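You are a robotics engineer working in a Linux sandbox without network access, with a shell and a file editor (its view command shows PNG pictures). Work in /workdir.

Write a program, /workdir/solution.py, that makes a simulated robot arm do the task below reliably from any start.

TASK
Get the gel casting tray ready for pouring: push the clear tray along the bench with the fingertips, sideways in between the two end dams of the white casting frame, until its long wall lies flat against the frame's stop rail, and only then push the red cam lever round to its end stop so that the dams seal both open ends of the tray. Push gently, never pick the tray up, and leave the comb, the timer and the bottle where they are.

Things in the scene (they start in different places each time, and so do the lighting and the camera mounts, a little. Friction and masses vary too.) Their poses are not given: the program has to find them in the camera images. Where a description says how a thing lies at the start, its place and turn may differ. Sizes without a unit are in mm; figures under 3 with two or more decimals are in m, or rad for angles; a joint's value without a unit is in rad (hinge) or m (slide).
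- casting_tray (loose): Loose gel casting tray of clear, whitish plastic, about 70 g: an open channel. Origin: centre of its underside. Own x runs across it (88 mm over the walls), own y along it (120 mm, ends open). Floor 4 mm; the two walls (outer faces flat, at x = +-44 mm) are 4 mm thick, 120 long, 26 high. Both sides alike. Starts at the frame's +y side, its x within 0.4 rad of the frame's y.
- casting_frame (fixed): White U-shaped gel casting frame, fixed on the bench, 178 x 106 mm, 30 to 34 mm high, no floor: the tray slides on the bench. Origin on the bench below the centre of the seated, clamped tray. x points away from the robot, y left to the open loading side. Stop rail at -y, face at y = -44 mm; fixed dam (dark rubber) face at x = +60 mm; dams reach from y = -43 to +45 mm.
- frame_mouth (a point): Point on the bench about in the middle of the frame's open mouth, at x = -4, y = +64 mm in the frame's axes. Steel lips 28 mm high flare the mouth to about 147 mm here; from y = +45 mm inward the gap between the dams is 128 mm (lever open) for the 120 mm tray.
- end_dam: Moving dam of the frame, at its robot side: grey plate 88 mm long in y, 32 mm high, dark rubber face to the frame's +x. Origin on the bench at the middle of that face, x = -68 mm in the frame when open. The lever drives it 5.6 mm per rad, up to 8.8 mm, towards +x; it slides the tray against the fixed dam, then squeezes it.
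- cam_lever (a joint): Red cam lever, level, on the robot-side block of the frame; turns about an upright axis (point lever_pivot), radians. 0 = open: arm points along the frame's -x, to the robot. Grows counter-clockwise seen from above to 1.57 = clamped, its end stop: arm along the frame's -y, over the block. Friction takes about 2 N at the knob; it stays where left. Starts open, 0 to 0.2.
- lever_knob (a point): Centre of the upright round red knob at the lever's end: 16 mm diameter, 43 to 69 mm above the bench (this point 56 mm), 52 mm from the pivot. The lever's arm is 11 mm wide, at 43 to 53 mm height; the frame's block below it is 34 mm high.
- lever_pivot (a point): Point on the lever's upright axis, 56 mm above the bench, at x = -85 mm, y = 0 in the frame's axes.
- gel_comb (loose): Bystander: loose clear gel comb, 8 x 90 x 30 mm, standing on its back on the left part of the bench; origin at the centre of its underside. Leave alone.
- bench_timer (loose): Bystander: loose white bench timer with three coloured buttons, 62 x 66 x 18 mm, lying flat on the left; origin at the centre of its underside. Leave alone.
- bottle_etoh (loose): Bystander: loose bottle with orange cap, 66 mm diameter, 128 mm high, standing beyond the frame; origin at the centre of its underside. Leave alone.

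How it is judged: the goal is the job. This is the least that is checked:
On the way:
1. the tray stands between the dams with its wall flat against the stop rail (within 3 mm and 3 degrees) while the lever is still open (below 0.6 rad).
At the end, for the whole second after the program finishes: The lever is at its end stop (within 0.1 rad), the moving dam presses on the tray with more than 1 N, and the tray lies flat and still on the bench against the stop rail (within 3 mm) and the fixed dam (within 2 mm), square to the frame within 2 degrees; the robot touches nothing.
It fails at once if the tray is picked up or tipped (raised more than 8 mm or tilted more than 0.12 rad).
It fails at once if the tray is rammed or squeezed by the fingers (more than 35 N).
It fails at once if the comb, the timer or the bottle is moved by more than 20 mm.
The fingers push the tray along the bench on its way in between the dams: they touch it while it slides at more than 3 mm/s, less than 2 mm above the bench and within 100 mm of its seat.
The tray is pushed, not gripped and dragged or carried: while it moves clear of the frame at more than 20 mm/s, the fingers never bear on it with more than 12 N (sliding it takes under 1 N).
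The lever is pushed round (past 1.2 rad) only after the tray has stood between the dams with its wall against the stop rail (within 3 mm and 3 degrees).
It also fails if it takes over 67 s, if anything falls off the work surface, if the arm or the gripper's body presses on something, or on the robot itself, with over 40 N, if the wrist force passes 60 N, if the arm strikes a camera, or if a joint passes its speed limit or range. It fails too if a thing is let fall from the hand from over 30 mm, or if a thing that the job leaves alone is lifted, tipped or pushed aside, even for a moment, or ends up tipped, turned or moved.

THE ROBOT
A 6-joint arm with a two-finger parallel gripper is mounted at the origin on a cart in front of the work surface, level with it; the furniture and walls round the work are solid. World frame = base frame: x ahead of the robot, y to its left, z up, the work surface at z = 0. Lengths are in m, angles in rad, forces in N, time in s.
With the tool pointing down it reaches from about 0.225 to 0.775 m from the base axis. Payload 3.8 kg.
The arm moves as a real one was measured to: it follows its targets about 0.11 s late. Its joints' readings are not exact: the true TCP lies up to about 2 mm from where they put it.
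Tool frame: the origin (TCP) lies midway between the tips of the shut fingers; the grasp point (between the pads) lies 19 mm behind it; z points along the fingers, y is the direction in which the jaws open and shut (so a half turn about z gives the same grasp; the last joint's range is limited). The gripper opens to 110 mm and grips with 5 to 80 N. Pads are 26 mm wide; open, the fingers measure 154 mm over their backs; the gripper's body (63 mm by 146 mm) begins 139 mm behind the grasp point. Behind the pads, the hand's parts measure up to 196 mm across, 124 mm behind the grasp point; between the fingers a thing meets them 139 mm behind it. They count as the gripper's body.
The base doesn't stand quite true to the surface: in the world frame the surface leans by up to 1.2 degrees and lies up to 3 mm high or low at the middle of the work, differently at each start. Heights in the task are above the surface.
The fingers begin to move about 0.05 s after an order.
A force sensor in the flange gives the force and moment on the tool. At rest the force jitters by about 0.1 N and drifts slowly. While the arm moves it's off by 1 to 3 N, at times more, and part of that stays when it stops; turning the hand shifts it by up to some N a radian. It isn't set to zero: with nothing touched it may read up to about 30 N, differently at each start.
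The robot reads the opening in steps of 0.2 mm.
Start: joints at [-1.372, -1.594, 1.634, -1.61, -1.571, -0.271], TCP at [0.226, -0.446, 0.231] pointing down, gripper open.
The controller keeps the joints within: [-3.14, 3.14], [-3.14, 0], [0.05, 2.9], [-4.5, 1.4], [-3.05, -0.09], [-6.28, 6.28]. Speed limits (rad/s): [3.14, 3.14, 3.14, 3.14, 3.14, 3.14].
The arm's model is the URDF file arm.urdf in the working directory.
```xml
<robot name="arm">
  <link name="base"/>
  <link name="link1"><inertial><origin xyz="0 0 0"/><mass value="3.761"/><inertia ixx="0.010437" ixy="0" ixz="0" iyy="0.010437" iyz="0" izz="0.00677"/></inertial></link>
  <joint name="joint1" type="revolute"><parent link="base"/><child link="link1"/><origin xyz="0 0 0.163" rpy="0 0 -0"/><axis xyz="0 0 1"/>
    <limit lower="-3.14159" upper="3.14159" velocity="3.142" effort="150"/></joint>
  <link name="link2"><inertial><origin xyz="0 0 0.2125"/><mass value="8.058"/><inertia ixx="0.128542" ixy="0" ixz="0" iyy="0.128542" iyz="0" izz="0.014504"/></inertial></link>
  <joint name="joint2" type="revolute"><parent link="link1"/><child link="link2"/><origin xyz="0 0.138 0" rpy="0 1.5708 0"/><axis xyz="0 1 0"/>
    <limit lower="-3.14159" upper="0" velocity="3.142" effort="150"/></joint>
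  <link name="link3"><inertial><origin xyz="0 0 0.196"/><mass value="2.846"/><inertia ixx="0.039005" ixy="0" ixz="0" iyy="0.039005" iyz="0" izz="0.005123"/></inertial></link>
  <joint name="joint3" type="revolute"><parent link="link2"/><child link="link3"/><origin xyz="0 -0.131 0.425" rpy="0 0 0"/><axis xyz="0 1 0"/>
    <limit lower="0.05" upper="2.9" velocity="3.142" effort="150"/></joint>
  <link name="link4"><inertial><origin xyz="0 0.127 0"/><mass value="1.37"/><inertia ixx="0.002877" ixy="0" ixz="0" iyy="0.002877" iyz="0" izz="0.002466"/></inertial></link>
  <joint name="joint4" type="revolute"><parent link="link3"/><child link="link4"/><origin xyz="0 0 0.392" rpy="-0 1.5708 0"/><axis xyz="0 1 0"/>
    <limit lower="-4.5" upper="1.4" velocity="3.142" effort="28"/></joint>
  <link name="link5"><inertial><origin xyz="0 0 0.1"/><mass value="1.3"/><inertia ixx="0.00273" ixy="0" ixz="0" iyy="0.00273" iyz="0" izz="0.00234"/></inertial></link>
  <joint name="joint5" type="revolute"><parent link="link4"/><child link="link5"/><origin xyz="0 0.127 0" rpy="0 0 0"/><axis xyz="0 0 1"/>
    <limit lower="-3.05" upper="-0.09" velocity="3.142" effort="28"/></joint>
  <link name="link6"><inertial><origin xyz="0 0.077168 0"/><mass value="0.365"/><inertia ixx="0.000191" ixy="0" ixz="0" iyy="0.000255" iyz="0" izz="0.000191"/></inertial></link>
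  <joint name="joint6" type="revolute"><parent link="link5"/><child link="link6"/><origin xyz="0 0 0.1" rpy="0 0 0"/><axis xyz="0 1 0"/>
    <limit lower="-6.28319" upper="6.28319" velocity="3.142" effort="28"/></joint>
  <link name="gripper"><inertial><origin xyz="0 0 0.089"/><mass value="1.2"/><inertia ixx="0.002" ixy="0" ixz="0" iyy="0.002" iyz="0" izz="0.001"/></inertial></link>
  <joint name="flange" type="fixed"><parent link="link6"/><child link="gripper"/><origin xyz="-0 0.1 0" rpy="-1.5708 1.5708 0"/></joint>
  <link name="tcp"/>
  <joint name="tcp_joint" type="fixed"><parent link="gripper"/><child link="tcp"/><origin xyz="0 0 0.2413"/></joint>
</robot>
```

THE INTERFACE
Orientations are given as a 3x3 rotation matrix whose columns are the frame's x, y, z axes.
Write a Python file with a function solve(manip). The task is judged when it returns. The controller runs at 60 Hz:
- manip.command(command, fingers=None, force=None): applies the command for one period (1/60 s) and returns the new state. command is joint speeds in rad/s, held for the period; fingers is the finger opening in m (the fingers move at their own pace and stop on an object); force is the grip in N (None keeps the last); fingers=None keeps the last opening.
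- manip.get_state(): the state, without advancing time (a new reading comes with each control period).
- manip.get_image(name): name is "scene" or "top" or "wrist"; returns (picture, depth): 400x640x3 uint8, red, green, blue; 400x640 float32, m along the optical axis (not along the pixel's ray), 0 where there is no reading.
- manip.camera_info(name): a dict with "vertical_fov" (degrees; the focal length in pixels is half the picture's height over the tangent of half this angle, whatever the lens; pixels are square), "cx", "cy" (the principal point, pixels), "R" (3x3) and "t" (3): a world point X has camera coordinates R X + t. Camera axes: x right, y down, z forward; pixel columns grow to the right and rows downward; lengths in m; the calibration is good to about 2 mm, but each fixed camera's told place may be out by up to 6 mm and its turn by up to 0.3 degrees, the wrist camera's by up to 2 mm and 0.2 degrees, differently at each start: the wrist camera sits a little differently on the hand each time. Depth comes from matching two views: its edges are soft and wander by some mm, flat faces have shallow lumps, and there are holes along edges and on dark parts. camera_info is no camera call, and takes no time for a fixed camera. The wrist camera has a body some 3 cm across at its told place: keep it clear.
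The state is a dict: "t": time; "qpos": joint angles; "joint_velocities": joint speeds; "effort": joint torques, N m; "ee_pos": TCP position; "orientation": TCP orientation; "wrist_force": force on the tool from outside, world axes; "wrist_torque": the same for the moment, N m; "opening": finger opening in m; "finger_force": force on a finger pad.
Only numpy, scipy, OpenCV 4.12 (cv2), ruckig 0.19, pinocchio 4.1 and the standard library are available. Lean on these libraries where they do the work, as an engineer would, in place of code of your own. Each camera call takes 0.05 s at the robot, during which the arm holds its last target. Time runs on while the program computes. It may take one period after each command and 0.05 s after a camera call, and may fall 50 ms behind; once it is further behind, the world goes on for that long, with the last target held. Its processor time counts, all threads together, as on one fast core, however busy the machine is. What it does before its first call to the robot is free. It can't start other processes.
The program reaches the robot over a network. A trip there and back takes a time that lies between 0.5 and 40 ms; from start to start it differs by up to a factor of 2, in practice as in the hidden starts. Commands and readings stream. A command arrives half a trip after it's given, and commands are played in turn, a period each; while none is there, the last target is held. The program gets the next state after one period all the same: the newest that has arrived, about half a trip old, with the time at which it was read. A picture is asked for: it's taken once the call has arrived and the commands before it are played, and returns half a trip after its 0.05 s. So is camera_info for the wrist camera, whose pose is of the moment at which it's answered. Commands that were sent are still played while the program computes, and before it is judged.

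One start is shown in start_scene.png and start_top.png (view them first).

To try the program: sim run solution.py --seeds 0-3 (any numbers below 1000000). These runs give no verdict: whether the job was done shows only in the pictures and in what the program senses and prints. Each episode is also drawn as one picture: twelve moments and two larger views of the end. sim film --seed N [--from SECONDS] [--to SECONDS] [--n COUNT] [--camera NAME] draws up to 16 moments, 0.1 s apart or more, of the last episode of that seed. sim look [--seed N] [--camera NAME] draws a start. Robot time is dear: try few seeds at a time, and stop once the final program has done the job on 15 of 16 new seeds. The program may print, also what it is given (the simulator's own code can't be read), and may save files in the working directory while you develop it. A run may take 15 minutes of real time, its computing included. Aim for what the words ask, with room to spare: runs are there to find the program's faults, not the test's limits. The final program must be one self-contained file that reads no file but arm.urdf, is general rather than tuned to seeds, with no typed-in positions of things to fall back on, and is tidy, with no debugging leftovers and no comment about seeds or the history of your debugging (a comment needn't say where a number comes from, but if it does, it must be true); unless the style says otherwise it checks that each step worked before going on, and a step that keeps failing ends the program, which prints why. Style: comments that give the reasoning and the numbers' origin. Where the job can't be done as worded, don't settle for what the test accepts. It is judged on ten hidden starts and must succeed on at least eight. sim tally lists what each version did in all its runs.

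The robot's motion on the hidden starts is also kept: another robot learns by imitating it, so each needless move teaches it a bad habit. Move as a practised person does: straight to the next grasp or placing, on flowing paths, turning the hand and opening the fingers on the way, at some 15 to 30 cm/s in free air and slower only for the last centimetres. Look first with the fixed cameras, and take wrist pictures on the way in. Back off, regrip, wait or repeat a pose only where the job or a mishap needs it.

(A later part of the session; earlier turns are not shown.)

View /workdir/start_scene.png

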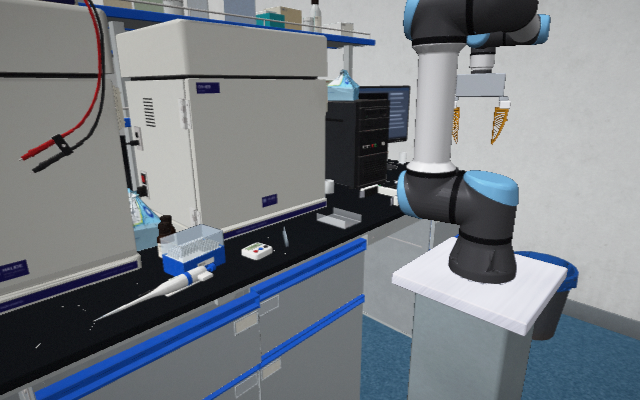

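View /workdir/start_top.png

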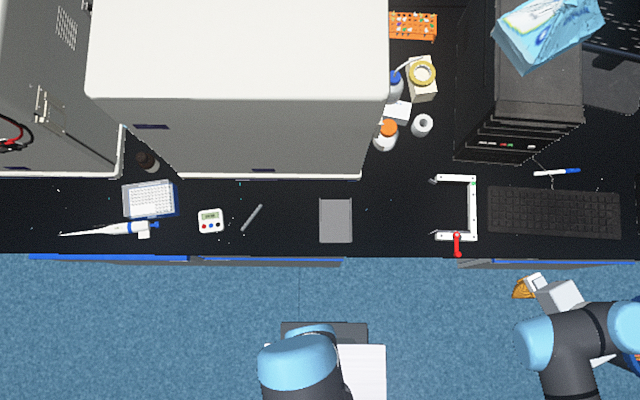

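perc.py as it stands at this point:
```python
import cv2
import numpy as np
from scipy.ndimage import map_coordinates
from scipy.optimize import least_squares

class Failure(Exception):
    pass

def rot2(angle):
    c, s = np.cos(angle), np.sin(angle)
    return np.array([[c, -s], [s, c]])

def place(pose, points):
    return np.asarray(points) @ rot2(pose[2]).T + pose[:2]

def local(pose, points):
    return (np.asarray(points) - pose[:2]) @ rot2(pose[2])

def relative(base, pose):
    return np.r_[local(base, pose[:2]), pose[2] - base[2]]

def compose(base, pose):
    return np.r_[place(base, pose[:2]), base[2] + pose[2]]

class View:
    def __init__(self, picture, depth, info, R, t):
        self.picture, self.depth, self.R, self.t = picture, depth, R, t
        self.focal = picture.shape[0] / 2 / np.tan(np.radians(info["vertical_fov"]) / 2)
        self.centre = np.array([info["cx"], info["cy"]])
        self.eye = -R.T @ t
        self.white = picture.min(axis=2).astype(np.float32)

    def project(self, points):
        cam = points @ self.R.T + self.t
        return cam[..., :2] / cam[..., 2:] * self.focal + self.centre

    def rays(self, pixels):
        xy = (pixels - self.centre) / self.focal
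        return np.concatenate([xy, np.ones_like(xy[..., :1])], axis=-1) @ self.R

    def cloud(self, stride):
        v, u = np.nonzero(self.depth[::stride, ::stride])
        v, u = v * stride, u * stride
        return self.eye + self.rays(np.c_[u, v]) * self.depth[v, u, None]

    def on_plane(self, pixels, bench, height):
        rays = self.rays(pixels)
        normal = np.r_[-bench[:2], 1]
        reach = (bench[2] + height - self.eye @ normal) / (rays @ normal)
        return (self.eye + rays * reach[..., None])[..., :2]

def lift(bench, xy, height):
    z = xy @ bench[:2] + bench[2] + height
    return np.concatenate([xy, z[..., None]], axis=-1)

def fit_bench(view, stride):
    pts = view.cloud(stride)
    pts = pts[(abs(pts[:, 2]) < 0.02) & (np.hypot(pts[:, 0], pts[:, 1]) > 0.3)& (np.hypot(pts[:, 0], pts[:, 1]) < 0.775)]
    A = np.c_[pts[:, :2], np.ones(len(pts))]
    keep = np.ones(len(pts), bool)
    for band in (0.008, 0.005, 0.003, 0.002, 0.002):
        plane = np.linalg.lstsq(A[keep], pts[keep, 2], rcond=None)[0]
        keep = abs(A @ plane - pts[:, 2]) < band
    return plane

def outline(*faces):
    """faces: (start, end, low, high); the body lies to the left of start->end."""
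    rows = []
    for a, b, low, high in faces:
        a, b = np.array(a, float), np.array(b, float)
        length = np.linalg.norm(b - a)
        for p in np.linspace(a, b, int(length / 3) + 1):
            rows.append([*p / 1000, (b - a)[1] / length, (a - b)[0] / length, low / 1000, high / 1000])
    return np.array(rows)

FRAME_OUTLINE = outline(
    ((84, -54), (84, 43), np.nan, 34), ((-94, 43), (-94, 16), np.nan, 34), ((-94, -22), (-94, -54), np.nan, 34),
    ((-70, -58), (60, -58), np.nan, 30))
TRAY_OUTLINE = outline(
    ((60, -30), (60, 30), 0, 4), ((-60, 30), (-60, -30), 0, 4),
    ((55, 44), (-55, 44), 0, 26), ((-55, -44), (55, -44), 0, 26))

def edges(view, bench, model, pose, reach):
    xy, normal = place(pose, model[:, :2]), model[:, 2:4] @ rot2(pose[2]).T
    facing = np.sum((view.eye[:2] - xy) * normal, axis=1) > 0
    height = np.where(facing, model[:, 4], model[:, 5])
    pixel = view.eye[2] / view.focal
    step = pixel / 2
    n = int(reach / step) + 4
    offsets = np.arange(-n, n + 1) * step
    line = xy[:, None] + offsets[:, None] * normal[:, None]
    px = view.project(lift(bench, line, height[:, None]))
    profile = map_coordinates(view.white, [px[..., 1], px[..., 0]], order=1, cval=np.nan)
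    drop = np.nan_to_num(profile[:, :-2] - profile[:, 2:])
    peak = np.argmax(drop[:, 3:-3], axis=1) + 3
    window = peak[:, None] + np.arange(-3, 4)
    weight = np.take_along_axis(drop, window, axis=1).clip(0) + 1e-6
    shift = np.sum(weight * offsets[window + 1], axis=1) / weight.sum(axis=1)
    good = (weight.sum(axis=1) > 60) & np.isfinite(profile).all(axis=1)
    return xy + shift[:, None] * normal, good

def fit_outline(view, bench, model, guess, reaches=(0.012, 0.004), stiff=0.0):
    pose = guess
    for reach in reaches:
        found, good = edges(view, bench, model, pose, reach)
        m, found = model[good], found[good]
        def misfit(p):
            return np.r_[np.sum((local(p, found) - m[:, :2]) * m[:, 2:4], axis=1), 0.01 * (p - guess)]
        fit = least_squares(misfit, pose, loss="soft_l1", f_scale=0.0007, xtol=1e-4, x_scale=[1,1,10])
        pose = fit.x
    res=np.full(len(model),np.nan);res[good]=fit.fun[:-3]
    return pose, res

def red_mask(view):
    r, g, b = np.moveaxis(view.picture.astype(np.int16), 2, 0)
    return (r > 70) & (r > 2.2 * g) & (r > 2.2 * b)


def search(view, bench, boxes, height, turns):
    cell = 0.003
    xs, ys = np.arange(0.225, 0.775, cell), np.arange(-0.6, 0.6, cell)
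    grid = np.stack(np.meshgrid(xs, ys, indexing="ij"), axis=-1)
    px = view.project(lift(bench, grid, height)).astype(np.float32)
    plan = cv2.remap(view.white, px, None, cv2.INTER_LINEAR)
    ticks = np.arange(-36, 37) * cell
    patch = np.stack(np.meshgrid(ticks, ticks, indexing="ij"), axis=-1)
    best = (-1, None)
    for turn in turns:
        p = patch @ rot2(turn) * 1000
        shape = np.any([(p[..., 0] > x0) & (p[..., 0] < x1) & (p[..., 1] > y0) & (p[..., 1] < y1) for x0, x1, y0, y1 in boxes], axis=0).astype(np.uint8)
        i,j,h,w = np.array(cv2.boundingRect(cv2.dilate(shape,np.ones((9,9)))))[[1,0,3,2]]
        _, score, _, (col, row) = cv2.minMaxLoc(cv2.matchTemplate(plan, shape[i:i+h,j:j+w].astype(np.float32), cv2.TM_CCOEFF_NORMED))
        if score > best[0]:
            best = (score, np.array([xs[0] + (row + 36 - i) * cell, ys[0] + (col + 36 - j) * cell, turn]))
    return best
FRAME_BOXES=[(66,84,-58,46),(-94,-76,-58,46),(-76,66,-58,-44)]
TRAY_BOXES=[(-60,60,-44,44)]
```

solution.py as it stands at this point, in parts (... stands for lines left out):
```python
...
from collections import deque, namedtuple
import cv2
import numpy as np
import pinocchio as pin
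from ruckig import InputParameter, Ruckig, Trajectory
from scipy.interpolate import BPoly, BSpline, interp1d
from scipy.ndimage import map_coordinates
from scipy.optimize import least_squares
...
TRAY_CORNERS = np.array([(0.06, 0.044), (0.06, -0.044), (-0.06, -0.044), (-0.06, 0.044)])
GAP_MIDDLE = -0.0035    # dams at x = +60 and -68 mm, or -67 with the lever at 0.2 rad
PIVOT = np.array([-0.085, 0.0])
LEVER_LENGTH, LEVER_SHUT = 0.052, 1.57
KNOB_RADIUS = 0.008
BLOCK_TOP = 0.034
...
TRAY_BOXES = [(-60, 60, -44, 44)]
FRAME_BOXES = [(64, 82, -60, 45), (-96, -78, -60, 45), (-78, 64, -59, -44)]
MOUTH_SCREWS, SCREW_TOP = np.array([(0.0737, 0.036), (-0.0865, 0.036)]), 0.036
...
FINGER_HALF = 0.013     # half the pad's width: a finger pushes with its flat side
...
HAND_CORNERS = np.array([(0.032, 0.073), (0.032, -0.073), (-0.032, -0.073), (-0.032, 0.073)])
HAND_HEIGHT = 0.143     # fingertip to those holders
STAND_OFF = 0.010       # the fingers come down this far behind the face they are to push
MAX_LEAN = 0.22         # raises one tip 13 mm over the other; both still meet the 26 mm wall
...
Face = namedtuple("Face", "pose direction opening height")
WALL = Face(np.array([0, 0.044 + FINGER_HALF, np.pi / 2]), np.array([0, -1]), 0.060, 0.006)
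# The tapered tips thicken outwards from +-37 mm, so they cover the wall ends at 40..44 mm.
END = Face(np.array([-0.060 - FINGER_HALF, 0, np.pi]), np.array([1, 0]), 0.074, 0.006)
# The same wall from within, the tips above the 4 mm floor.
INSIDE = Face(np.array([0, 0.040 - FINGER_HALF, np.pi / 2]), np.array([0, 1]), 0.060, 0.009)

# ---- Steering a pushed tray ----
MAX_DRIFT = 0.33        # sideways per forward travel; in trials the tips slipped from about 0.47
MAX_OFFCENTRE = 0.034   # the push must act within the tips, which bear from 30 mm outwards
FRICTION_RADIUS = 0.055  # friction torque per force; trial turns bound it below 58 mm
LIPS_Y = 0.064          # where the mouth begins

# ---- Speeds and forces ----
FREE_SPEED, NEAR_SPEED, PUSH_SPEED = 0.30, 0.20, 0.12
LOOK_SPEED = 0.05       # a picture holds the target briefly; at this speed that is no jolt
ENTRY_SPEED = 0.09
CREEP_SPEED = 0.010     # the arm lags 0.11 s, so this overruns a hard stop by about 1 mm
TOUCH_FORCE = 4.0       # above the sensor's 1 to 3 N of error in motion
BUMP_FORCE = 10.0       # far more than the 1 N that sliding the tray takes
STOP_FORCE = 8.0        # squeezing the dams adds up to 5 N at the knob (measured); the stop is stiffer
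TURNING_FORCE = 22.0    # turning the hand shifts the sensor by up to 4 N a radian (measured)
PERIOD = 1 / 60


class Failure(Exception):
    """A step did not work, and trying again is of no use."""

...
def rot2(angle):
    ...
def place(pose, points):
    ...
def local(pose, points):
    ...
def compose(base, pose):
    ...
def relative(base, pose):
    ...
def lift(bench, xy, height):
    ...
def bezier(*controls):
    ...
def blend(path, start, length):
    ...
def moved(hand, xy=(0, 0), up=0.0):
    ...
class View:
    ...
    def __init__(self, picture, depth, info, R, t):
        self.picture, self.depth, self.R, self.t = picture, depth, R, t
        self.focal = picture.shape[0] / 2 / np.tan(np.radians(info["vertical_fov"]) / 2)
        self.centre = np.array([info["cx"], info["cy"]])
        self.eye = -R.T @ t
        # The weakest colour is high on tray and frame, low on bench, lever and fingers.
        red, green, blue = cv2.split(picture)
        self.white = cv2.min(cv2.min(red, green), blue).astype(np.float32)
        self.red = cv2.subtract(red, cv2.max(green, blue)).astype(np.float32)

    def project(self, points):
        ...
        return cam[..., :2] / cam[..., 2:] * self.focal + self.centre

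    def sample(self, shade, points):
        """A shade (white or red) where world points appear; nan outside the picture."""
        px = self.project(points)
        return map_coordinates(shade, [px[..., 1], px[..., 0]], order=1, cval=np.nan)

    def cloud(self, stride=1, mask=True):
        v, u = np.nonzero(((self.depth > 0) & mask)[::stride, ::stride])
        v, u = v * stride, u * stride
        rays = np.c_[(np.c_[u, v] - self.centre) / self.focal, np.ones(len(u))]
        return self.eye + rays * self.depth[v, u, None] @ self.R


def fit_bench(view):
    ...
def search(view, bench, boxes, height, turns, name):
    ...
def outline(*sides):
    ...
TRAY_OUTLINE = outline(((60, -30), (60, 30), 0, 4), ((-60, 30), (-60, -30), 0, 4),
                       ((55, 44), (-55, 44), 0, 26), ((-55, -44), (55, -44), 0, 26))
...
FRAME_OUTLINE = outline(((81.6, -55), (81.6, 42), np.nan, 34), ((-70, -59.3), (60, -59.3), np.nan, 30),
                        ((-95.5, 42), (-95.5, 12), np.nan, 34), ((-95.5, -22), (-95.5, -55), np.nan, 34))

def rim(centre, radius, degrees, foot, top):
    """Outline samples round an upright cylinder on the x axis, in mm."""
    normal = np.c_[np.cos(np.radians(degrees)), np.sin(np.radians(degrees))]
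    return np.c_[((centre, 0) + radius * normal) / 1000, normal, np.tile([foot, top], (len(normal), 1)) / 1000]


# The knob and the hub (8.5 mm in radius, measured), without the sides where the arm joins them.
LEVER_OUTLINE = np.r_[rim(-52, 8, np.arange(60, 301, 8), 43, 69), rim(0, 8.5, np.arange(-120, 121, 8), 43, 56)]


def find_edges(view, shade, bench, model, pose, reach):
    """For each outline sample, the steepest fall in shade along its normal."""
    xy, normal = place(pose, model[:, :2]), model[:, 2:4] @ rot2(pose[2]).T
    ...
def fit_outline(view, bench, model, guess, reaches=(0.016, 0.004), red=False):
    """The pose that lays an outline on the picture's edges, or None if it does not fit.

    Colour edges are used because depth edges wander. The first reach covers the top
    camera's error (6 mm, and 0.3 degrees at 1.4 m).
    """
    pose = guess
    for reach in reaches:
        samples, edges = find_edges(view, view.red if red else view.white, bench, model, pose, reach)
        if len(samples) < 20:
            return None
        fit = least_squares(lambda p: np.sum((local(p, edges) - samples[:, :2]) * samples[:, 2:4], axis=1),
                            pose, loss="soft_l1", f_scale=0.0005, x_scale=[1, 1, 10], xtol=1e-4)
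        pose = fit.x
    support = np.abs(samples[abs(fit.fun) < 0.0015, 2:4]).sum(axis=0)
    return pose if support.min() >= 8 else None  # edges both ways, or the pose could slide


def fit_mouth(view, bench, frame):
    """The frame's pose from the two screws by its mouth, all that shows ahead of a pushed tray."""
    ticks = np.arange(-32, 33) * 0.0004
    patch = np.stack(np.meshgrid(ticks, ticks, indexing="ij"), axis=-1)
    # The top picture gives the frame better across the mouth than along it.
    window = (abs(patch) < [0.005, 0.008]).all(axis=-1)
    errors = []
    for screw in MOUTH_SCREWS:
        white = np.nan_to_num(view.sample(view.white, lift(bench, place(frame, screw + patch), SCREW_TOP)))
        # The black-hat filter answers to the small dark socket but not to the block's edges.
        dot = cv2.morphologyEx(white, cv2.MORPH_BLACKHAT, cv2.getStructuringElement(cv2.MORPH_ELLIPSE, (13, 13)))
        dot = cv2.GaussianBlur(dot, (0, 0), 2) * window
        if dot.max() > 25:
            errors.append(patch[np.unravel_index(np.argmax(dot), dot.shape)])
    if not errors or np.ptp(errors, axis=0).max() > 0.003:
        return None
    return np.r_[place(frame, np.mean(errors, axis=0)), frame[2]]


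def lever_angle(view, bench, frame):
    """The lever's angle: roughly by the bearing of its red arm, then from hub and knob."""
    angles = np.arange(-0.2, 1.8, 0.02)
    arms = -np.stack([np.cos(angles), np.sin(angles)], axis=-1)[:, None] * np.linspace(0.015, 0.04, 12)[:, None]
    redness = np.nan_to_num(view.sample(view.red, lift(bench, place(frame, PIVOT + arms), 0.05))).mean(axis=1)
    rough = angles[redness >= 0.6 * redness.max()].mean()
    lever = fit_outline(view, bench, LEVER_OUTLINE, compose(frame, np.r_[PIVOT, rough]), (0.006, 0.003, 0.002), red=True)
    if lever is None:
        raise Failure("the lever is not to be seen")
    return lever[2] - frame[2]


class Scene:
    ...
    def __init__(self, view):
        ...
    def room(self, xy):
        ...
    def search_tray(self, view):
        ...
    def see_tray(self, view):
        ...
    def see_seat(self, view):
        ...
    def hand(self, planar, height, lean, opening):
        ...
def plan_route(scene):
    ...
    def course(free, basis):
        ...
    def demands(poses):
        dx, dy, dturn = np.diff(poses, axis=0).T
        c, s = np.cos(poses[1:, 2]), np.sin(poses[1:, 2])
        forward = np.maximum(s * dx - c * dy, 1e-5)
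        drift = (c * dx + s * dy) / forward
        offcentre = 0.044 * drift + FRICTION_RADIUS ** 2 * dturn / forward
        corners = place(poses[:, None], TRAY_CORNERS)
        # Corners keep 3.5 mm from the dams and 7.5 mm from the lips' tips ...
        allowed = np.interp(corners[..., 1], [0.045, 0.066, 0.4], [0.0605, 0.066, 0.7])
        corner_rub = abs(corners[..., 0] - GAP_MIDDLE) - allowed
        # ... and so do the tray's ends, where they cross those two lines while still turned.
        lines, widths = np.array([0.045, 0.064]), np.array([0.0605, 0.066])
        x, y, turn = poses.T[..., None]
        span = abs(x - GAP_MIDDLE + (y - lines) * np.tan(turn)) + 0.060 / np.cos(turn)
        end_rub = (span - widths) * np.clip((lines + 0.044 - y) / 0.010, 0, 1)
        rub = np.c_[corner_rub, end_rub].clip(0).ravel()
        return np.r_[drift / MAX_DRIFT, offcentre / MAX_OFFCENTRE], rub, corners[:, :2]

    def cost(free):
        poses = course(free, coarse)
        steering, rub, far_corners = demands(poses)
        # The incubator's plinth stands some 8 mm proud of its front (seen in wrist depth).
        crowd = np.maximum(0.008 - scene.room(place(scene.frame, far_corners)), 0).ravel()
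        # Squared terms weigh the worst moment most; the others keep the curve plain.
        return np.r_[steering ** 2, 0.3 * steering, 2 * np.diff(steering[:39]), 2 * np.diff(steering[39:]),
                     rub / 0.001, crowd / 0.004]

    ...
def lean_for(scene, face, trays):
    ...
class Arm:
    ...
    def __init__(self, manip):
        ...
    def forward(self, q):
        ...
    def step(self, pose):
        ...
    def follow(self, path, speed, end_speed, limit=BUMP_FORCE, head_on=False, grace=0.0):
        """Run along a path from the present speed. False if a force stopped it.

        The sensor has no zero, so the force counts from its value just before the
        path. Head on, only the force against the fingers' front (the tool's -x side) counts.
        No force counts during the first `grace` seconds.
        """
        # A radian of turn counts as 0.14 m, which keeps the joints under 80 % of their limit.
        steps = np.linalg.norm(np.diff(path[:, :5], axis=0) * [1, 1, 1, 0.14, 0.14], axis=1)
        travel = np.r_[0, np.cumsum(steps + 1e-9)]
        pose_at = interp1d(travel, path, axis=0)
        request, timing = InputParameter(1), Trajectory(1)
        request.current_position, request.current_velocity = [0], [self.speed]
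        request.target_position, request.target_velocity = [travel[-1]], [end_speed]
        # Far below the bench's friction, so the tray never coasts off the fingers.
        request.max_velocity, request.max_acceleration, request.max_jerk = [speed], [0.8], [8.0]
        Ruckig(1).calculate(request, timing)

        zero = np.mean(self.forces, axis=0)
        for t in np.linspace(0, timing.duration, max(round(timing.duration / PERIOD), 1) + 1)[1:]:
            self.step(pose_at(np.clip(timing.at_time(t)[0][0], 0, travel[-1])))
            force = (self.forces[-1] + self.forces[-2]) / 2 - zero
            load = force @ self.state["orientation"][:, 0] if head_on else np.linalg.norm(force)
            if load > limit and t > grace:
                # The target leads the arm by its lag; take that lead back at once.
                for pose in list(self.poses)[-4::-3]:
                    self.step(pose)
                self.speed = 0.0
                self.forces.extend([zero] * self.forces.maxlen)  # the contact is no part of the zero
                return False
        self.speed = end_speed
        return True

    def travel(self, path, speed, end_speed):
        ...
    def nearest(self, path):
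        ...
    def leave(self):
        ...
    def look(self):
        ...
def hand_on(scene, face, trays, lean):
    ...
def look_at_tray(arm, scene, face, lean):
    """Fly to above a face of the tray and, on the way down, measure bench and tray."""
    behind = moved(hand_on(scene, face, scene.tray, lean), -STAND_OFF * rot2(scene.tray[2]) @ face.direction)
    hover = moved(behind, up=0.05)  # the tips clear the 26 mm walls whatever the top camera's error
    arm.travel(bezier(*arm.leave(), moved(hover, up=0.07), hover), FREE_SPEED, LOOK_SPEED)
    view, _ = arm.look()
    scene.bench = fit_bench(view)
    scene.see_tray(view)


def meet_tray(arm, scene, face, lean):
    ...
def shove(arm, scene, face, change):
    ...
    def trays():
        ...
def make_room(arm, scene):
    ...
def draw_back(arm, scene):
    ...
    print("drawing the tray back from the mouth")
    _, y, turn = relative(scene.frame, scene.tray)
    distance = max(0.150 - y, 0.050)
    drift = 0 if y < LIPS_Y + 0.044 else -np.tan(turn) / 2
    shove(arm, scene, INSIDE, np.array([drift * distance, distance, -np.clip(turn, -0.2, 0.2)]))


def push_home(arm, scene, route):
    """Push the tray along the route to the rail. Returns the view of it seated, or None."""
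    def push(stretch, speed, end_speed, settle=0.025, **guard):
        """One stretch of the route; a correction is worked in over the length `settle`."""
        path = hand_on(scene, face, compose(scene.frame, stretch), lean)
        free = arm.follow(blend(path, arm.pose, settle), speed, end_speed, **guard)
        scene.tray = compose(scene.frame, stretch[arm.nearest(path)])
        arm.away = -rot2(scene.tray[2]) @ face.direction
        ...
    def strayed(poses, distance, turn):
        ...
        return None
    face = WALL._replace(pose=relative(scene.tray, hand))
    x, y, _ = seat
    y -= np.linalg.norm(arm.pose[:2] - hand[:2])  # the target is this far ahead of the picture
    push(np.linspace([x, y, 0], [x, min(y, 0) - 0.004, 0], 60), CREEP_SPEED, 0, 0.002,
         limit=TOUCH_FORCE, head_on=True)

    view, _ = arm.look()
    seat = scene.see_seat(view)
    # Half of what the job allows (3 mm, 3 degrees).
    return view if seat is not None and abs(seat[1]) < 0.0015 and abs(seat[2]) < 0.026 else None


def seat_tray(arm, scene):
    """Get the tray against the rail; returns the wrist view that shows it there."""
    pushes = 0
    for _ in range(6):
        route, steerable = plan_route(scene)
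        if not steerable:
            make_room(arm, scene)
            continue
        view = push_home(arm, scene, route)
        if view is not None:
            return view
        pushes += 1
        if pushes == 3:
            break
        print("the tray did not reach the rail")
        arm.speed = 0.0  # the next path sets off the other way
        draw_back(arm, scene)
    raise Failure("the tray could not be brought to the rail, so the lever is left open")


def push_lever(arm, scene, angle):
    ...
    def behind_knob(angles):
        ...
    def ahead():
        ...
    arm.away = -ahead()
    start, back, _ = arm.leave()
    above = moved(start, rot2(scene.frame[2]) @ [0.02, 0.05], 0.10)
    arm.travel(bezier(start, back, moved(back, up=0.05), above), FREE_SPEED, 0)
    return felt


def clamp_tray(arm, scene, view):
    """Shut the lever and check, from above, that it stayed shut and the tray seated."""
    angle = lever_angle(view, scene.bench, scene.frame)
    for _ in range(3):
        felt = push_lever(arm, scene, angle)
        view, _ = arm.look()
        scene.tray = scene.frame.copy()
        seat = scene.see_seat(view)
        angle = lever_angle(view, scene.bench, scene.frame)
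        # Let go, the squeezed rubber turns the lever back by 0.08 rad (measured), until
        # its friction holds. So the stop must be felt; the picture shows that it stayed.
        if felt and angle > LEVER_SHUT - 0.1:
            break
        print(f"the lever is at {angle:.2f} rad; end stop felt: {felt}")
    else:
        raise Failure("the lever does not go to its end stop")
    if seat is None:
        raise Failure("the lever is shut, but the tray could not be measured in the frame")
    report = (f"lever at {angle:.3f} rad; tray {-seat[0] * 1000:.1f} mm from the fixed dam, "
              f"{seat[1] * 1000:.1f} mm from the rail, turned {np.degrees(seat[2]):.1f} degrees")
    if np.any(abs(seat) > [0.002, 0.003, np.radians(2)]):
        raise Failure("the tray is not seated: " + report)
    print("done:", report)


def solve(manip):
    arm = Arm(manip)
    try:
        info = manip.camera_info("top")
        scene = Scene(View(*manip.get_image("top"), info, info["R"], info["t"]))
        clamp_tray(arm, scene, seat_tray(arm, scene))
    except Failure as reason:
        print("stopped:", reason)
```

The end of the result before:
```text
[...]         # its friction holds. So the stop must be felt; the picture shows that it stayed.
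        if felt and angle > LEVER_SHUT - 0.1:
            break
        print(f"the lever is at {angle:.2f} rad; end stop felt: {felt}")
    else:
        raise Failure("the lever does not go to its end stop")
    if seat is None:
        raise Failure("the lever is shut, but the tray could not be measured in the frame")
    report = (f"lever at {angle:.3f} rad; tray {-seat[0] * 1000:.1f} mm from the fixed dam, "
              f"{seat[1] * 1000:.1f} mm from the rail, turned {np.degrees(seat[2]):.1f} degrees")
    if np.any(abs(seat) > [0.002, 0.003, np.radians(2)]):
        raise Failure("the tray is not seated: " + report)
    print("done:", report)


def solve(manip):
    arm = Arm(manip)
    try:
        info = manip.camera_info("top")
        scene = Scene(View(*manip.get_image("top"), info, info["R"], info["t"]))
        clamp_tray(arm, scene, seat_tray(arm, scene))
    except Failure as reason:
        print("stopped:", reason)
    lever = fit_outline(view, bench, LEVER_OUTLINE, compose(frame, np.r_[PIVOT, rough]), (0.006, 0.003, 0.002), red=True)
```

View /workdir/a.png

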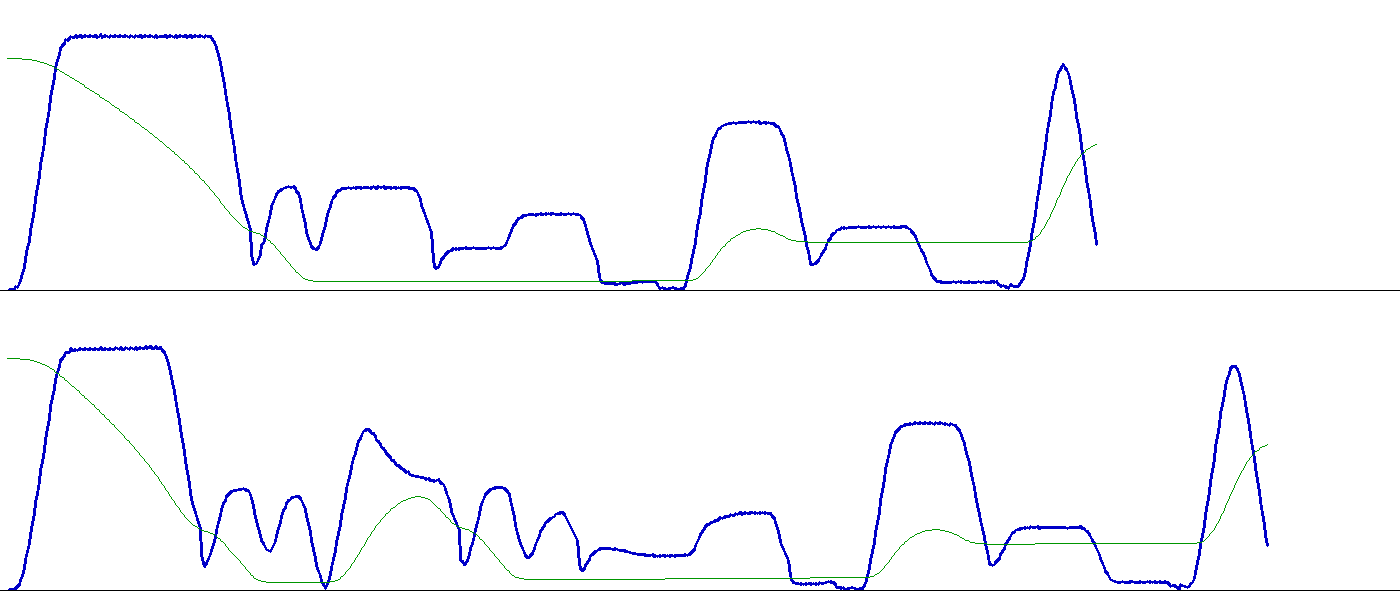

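```bash
cd /workdir; python - <<'E'
s=open('solution.py').read()
def rep(a,b):
    global s
    assert a in s,a
    s=s.replace(a,b)
rep("slipped from about 0.47","slipped from about 0.46")
rep("        # Far below the bench's friction, so the tray never coasts off the fingers.","        # Braking at 0.08 g is soft enough for the tray not to coast off the fingers.")
rep("which keeps the joints under 80 % of their limit.","so the hand turns at 2.1 rad/s at most (limit 3.14).")
rep("adds up to 5 N at the knob","adds about 5 N at the knob")
rep("by up to 4 N a radian (measured)","by some 4 N a radian (measured)")
rep("(8.5 mm in radius, measured)","(about 8.5 mm in radius, from pictures)")
rep("# The knob and the hub (about 8.5 mm in radius, from pictures), without the sides where the arm joins them.","# The knob and the hub (about 8.5 mm in radius in pictures), less the sides where the arm joins them.")
rep('''    def cloud(self, stride=1, mask=True):
        v, u = np.nonzero(((self.depth > 0) & mask)[::stride, ::stride])''','''    def cloud(self, stride):
        v, u = np.nonzero(self.depth[::stride, ::stride])''')
rep("self.picture, self.depth, self.R, self.t = picture, depth, R, t","self.depth, self.R, self.t = depth, R, t")
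rep('''    lever = fit_outline(view, bench, LEVER_OUTLINE, compose(frame, np.r_[PIVOT, rough]), (0.006, 0.003, 0.002), red=True)''','''    guess = compose(frame, np.r_[PIVOT, rough])
    lever = fit_outline(view, bench, LEVER_OUTLINE, guess, (0.006, 0.003, 0.002), red=True)''')
rep("Returns the view of it seated, or None.","Returns whether it is seen to be there.")
a=s.index("def push_home");b=s.index("def seat_tray")
t=s[a:b].replace("return None","return False").replace("return view if seat is not None and abs(seat[1]) < 0.0015 and abs(seat[2]) < 0.026 else None","return seat is not None and abs(seat[1]) < 0.0015 and abs(seat[2]) < 0.026")
t=t.replace("    view, _ = arm.look()\n    seat = scene.see_seat(view)","    seat = scene.see_seat(arm.look()[0])")
s=s[:a]+t+s[b:]
rep('"""Get the tray against the rail; returns the wrist view that shows it there."""','"""Get the tray against the rail. Three pushes and their recoveries fit the time allowed."""')
rep('''        view = push_home(arm, scene, route)
        if view is not None:
            return view
''','''        if push_home(arm, scene, route):
            return
''')
rep("def clamp_tray(arm, scene, view):","def clamp_tray(arm, scene):")
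rep('''    angle = lever_angle(view, scene.bench, scene.frame)
    for _ in range(3):''','''    angle = 0.0  # a sweep from the open end meets the knob wherever it stands
    for _ in range(3):''')
rep("        clamp_tray(arm, scene, seat_tray(arm, scene))","        seat_tray(arm, scene)\n        clamp_tray(arm, scene)")
rep('''        # Corners keep 3.5 mm''','''        # Corners keep 3.5 mm''')
rep("# The incubator's plinth stands some 8 mm proud of its front (seen in wrist depth).","# The plinth of the cabinet behind stands some 8 mm proud of its front (seen in wrist depth).")
rep("        offcentre = 0.044","        offcentre = 0.044")
open('solution.py','w').write(s)
E
sed -n 300,428p solution.py; sim run solution.py --seeds 100-107 | grep -v drawn
```

```text
        if self.frame is None:
            raise Failure("the frame's outline does not fit the top picture")
        self.tray = self.search_tray(view)
        self.anchored = False  # whether the top camera's error has been taken out

        # For each y, the nearest x of anything tall beyond the tray. The fifth nearest
        # point of each 20 mm strip is taken, to pass over stray depth readings.
        points = view.cloud(stride=2)
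        points = points[(points[:, 2] > 0.08) & (points[:, 2] < 0.5) & (points[:, 0] > self.tray[0] + 0.06)]
        ys = np.arange(-0.6, 0.6, 0.005)
        xs = np.array([np.sort(np.r_[points[abs(points[:, 1] - y) < 0.01, 0], np.ones(5)])[4] for y in ys])
        # Corners are bevelled at 45 degrees, which gives the planner a slope to follow.
        self.backdrop = np.c_[np.min(xs + abs(ys[:, None] - ys), axis=1), ys]

    def room(self, xy):
        """How far in front of the furniture points are."""
        return np.interp(xy[..., 1], self.backdrop[:, 1], self.backdrop[:, 0]) - xy[..., 0]

    def search_tray(self, view):
        turns = self.frame[2] + np.arange(-0.6, 0.61, 0.12)
        tray = fit_outline(view, self.bench, TRAY_OUTLINE, search(view, self.bench, TRAY_BOXES, 0.01, turns, "tray"))
        if tray is None:
            raise Failure("the tray's outline does not fit the picture")
        return tray

    def see_tray(self, view):
        """Find the tray where it is expected, or else anywhere in the view."""
        tray = fit_outline(view, self.bench, TRAY_OUTLINE, self.tray)
        if tray is None:
            tray = self.search_tray(view)
        if not self.anchored:
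            # The tray has not moved yet, so the difference is the top camera's error,
            # and the other things seen in that picture share it.
            error = tray - self.tray
            self.frame += error
            self.backdrop += error[:2]
            self.anchored = True
        self.tray = tray

    def see_seat(self, view):
        """The tray's pose in the frame, both measured in one picture from close above."""
        self.bench = fit_bench(view)
        frame = fit_outline(view, self.bench, FRAME_OUTLINE, self.frame, (0.008, 0.003))
        # The front wall is left out: against the pale rail it has no outline.
        model = TRAY_OUTLINE[TRAY_OUTLINE[:, 3] > -0.5]
        tray = fit_outline(view, self.bench, model, self.tray, (0.008, 0.003))
        if frame is None or tray is None:
            return None
        self.frame, self.tray = frame, tray
        return relative(frame, tray)

    def hand(self, planar, height, lean, opening):
        """Hand poses for planar poses, with the lower fingertip at a height above the bench."""
        xyz = lift(self.bench, planar[..., :2], height + opening / 2 * np.sin(lean))
        ones = np.ones_like(planar[..., 2:])
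        return np.concatenate([xyz, planar[..., 2:], lean * ones, opening * ones], axis=-1)


# ================================ Planning ================================

def plan_route(scene):
    """The gentlest course from the tray's pose in between the dams, in the frame's axes.

    Returns the course and whether the fingertips can hold the tray on it. Sideways
    drift is limited by their friction. Drift and turning together shift the line of
    the push along the wall (by the balance of moments), and it must stay between them.
    """
    start = relative(scene.frame, scene.tray)
    end_y = min(0.04, start[1] / 2)
    spline = BSpline(np.r_[0, 0, 0, np.linspace(0, 1, 6), 1, 1, 1], np.eye(8), 3)
    coarse, fine = spline(np.linspace(0, 1, 40)), spline(np.linspace(0, 1, 200))

    def course(free, basis):
        # The last two control points coincide, so the course ends straight and centred.
        x = basis @ np.r_[start[0], free[:5], GAP_MIDDLE, GAP_MIDDLE]
        turn = basis @ np.r_[start[2], free[5:], 0, 0]
        return np.c_[x, np.linspace(start[1], end_y, len(basis)), turn]

    def demands(poses):
        dx, dy, dturn = np.diff(poses, axis=0).T
        c, s = np.cos(poses[1:, 2]), np.sin(poses[1:, 2])
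        forward = np.maximum(s * dx - c * dy, 1e-5)
        drift = (c * dx + s * dy) / forward
        offcentre = 0.044 * drift + FRICTION_RADIUS ** 2 * dturn / forward
        corners = place(poses[:, None], TRAY_CORNERS)
        # Corners keep 3.5 mm from the dams and 7.5 mm from the lips' tips ...
        allowed = np.interp(corners[..., 1], [0.045, 0.066, 0.4], [0.0605, 0.066, 0.7])
        corner_rub = abs(corners[..., 0] - GAP_MIDDLE) - allowed
        # ... and so do the tray's ends, where they cross those two lines while still turned.
        lines, widths = np.array([0.045, 0.064]), np.array([0.0605, 0.066])
        x, y, turn = poses.T[..., None]
        span = abs(x - GAP_MIDDLE + (y - lines) * np.tan(turn)) + 0.060 / np.cos(turn)
        end_rub = (span - widths) * np.clip((lines + 0.044 - y) / 0.010, 0, 1)
        rub = np.c_[corner_rub, end_rub].clip(0).ravel()
        return np.r_[drift / MAX_DRIFT, offcentre / MAX_OFFCENTRE], rub, corners[:, :2]

    def cost(free):
        poses = course(free, coarse)
        steering, rub, far_corners = demands(poses)
        # The plinth of the cabinet behind stands some 8 mm proud of its front (seen in wrist depth).
        crowd = np.maximum(0.008 - scene.room(place(scene.frame, far_corners)), 0).ravel()
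        # Squared terms weigh the worst moment most; the others keep the curve plain.
        return np.r_[steering ** 2, 0.3 * steering, 2 * np.diff(steering[:39]), 2 * np.diff(steering[39:]),
                     rub / 0.001, crowd / 0.004]

    fade = np.linspace(0.85, 0, 5)
    guess = np.r_[GAP_MIDDLE + (start[0] - GAP_MIDDLE) * fade, start[2] * fade]
    free = least_squares(cost, guess, x_scale=[0.01] * 5 + [0.1] * 5, ftol=1e-3, max_nfev=40).x
    steering, rub, _ = demands(course(free, coarse))
    last_stretch = np.linspace([GAP_MIDDLE, end_y, 0], [GAP_MIDDLE, 0, 0], 81)[1:]
    return np.r_[course(free, fine), last_stretch], abs(steering).max() <= 1 and rub.max() < 0.002


def lean_for(scene, face, trays):
    """How far to lean the hand towards the robot to pass the furniture by 18 mm."""
    corners = place(compose(trays, face.pose)[:, None], HAND_CORNERS)
    return np.clip((0.018 - scene.room(corners).min()) / HAND_HEIGHT, 0, MAX_LEAN)


# ================================= Moving =================================

class Arm:
    """Streams hand poses to the robot, watching the wrist force."""

    def __init__(self, manip):
        self.model = pin.buildModelFromUrdf("arm.urdf")
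        self.data = self.model.createData()
        self.tcp = self.model.getFrameId("tcp")
        self.manip = manip
seed 100: ran (12.37 s, 0.05 s of it while the program computed)
  peaks (forces smoothed over 0.04 s; joint_speed as a share of its limit): {'wrist_N': 14.57, 'joint_speed': 0.45}
  printed:
    done: lever at 1.499 rad; tray 1.0 mm from the fixed dam, 0.4 mm from the rail, turned -0.1 degrees
seed 101: ran (12.89 s, 0.07 s of it while the program computed)
  peaks (forces smoothed over 0.04 s; joint_speed as a share of its limit): {'wrist_N': 13.18, 'joint_speed': 0.45}
  printed:
    done: lever at 1.492 rad; tray -0.0 mm from the fixed dam, 0.5 mm from the rail, turned -0.1 degrees
seed 102: ran (12.61 s, 0.07 s of it while the program computed)
  peaks (forces smoothed over 0.04 s; joint_speed as a share of its limit): {'wrist_N': 12.01, 'joint_speed': 0.44}
  printed:
    done: lever at 1.493 rad; tray 0.4 mm from the fixed dam, 0.0 mm from the rail, turned 0.0 degrees
seed 103: ran (12.64 s, 0.07 s of it while the program computed)
  peaks (forces smoothed over 0.04 s; joint_speed as a share of its limit): {'wrist_N': 13.47, 'joint_speed': 0.44}
  printed:
    done: lever at 1.501 rad; tray 0.2 mm from the fixed dam, 0.3 mm from the rail, turned -0.1 degrees
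seed 104: ran (14.41 s, 0.07 s of it while the program computed)
  peaks (forces smoothed over 0.04 s; joint_speed as a share of its limit): {'wrist_N': 12.86, 'joint_speed': 0.67}
  printed:
    pushing the tray's end to bring it in line with the mouth
    done: lever at 1.499 rad; tray 1.0 mm from the fixed dam, 0.7 mm from the rail, turned -0.1 degrees
seed 105: ran (11.92 s)
  peaks (forces smoothed over 0.04 s; joint_speed as a share of its limit): {'wrist_N': 13.88, 'joint_speed': 0.45}
  printed:
    done: lever at 1.498 rad; tray 0.8 mm from the fixed dam, 0.3 mm from the rail, turned -0.1 degrees
seed 106: ran (12.54 s, 0.05 s of it while the program computed)
  peaks (forces smoothed over 0.04 s; joint_speed as a share of its limit): {'wrist_N': 14.09, 'joint_speed': 0.45}
  printed:
    done: lever at 1.494 rad; tray 0.4 mm from the fixed dam, 0.9 mm from the rail, turned -0.1 degrees
seed 107: ran (11.77 s, 0.06 s of it while the program computed)
  peaks (forces smoothed over 0.04 s; joint_speed as a share of its limit): {'wrist_N': 12.35, 'joint_speed': 0.44}
  printed:
    done: lever at 1.493 rad; tray 1.1 mm from the fixed dam, 1.0 mm from the rail, turned -0.2 degrees
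8 run
```

```bash
cd /workdir; sim run solution.py --seeds 108-115 | grep -v drawn; sim tally; python - <<'E'
import cv2,glob,numpy as np
ims=[]
for s in range(100,116):
    f=sorted(glob.glob('pics/film_*_%d.png'%s))[-1];im=cv2.imread(f)
    a=im[675:950,150:450];b=cv2.resize(im[790:980,700:1060],(400,211));c=np.zeros((275,400,3),np.uint8);c[:211]=b
    cv2.putText(c,str(s),(5,260),0,1,(0,255,255),2);ims.append(cv2.resize(np.hstack([a,c]),(490,192),interpolation=cv2.INTER_AREA))
cv2.imwrite('a.png',np.vstack([np.hstack(ims[i:i+4]) for i in range(0,16,4)]))
E
```

View /workdir/a.png

```text
seed 108: ran (13.76 s, 0.07 s of it while the program computed)
  peaks (forces smoothed over 0.04 s; joint_speed as a share of its limit): {'wrist_N': 13.45, 'joint_speed': 0.69}
  printed:
    pushing the tray's end to bring it in line with the mouth
    done: lever at 1.492 rad; tray 0.0 mm from the fixed dam, 0.4 mm from the rail, turned -0.1 degrees
seed 109: ran (12.82 s, 0.07 s of it while the program computed)
  peaks (forces smoothed over 0.04 s; joint_speed as a share of its limit): {'wrist_N': 14.67, 'joint_speed': 0.45}
  printed:
    done: lever at 1.493 rad; tray 0.4 mm from the fixed dam, 0.7 mm from the rail, turned -0.1 degrees
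seed 110: ran (12.86 s, 0.07 s of it while the program computed)
  peaks (forces smoothed over 0.04 s; joint_speed as a share of its limit): {'wrist_N': 13.86, 'joint_speed': 0.45}
  printed:
    done: lever at 1.487 rad; tray 0.0 mm from the fixed dam, 0.2 mm from the rail, turned -0.0 degrees
seed 111: ran (13.89 s, 0.07 s of it while the program computed)
  peaks (forces smoothed over 0.04 s; joint_speed as a share of its limit): {'wrist_N': 12.52, 'joint_speed': 0.44}
  printed:
    drawing the tray back from the mouth
    done: lever at 1.495 rad; tray 0.5 mm from the fixed dam, 0.5 mm from the rail, turned -0.1 degrees
seed 112: ran (12.69 s)
  peaks (forces smoothed over 0.04 s; joint_speed as a share of its limit): {'wrist_N': 13.65, 'joint_speed': 0.45}
  printed:
    done: lever at 1.490 rad; tray 0.2 mm from the fixed dam, 0.6 mm from the rail, turned -0.1 degrees
seed 113: ran (12.98 s)
  peaks (forces smoothed over 0.04 s; joint_speed as a share of its limit): {'wrist_N': 12.32, 'joint_speed': 0.44}
  printed:
    done: lever at 1.495 rad; tray 0.9 mm from the fixed dam, 0.9 mm from the rail, turned -0.1 degrees
seed 114: ran (11.97 s)
  peaks (forces smoothed over 0.04 s; joint_speed as a share of its limit): {'wrist_N': 12.01, 'joint_speed': 0.44}
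  printed:
    done: lever at 1.493 rad; tray 0.4 mm from the fixed dam, 0.6 mm from the rail, turned -0.1 degrees
seed 115: ran (12.92 s, 0.05 s of it while the program computed)
  peaks (forces smoothed over 0.04 s; joint_speed as a share of its limit): {'wrist_N': 12.64, 'joint_speed': 0.44}
  printed:
    done: lever at 1.495 rad; tray 1.0 mm from the fixed dam, 0.9 mm from the rail, turned -0.2 degrees
8 run
versions 1-3: 28 runs
version 4, exp.py: 3 runs, on seeds 8,16,22; peak wrist force 61 N, highest fall 0 mm, largest shift of a thing to be left alone 0 mm
version 5, dev.py: 2 runs, on seeds 0-1; peak wrist force 8 N, highest fall 0 mm, largest shift of a thing to be left alone 0 mm
version 6, dev.py: 2 runs, on seeds 2-3; peak wrist force 19 N, highest fall 0 mm, largest shift of a thing to be left alone 0 mm
version 7, dev.py: 2 runs, on seeds 4-5; peak wrist force 16 N, highest fall 0 mm, largest shift of a thing to be left alone 0 mm
version 8, dev.py: 1 runs, on seeds 5; peak wrist force 18 N, highest fall 0 mm, largest shift of a thing to be left alone 0 mm
version 9, dev.py: 1 runs, on seeds 5; peak wrist force 17 N, highest fall 0 mm, largest shift of a thing to be left alone 0 mm
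version 10, dev.py: 1 runs, on seeds 5; peak wrist force 18 N, highest fall 0 mm, largest shift of a thing to be left alone 0 mm
version 11, dev.py: 3 runs, on seeds 12-13,18; peak wrist force 15 N, highest fall 0 mm, largest shift of a thing to be left alone 0 mm
version 12, dev.py: 3 runs, on seeds 4-5,12; peak wrist force 14 N, highest fall 0 mm, largest shift of a thing to be left alone 0 mm
version 13, dev.py: 1 runs, on seeds 7; peak wrist force 22 N, highest fall 0 mm, largest shift of a thing to be left alone 0 mm
version 14, dev.py: 1 runs, on seeds 7; peak wrist force 23 N, highest fall 0 mm, largest shift of a thing to be left alone 0 mm
version 15, solution.py as it stands: 16 runs, on seeds 100-115; peak wrist force 15 N, highest fall 0 mm, largest shift of a thing to be left alone 0 mm
```

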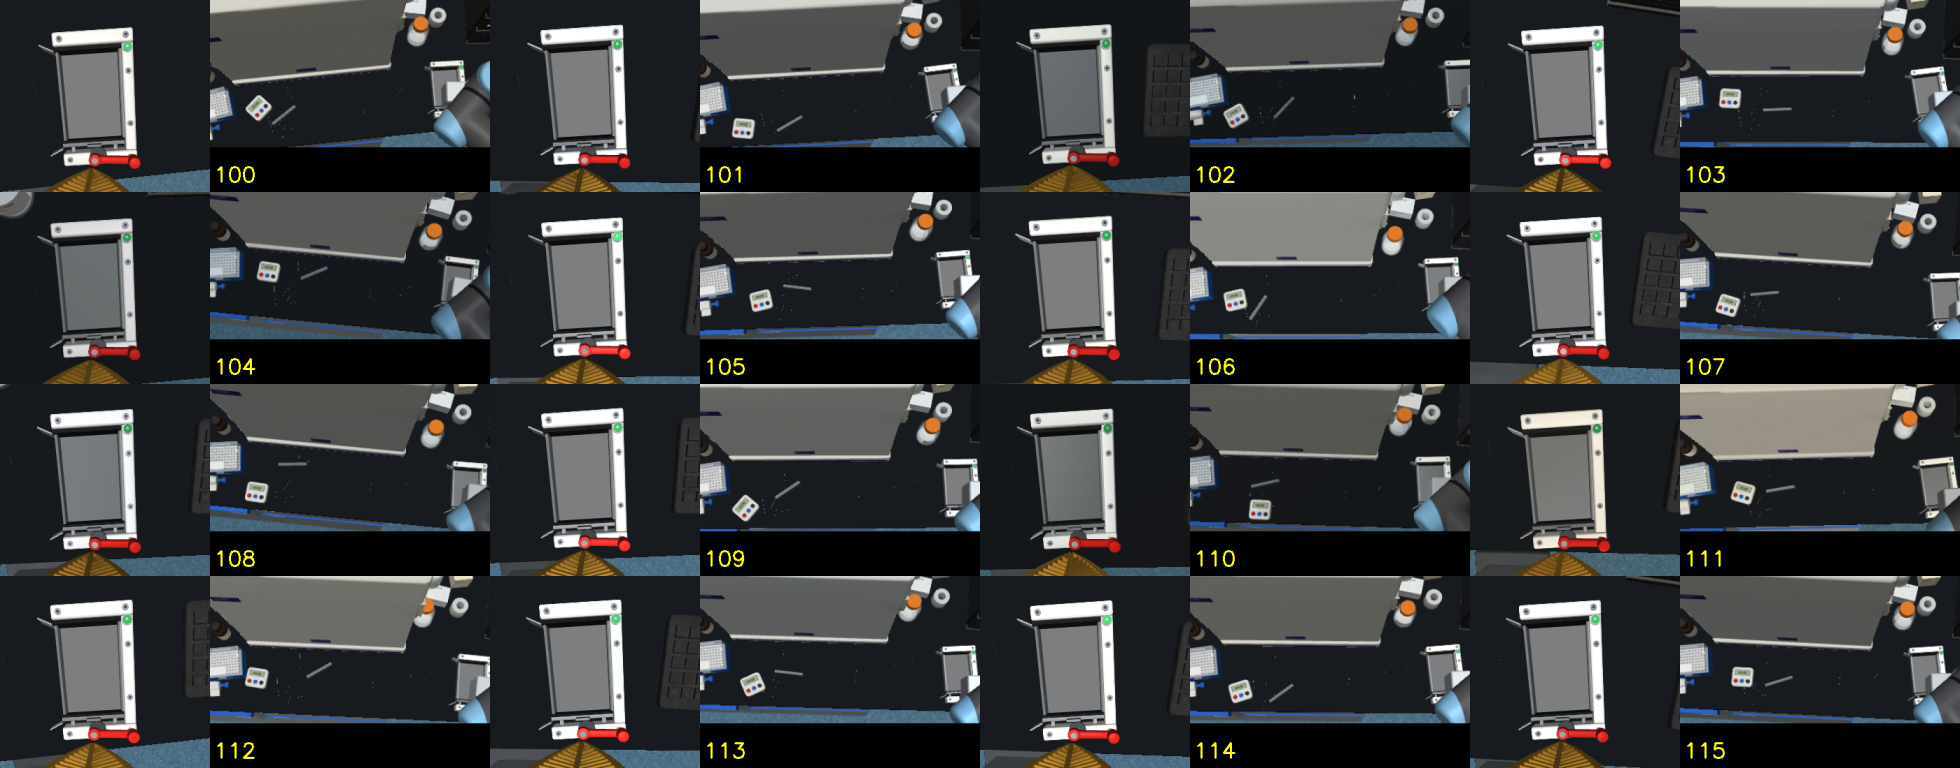

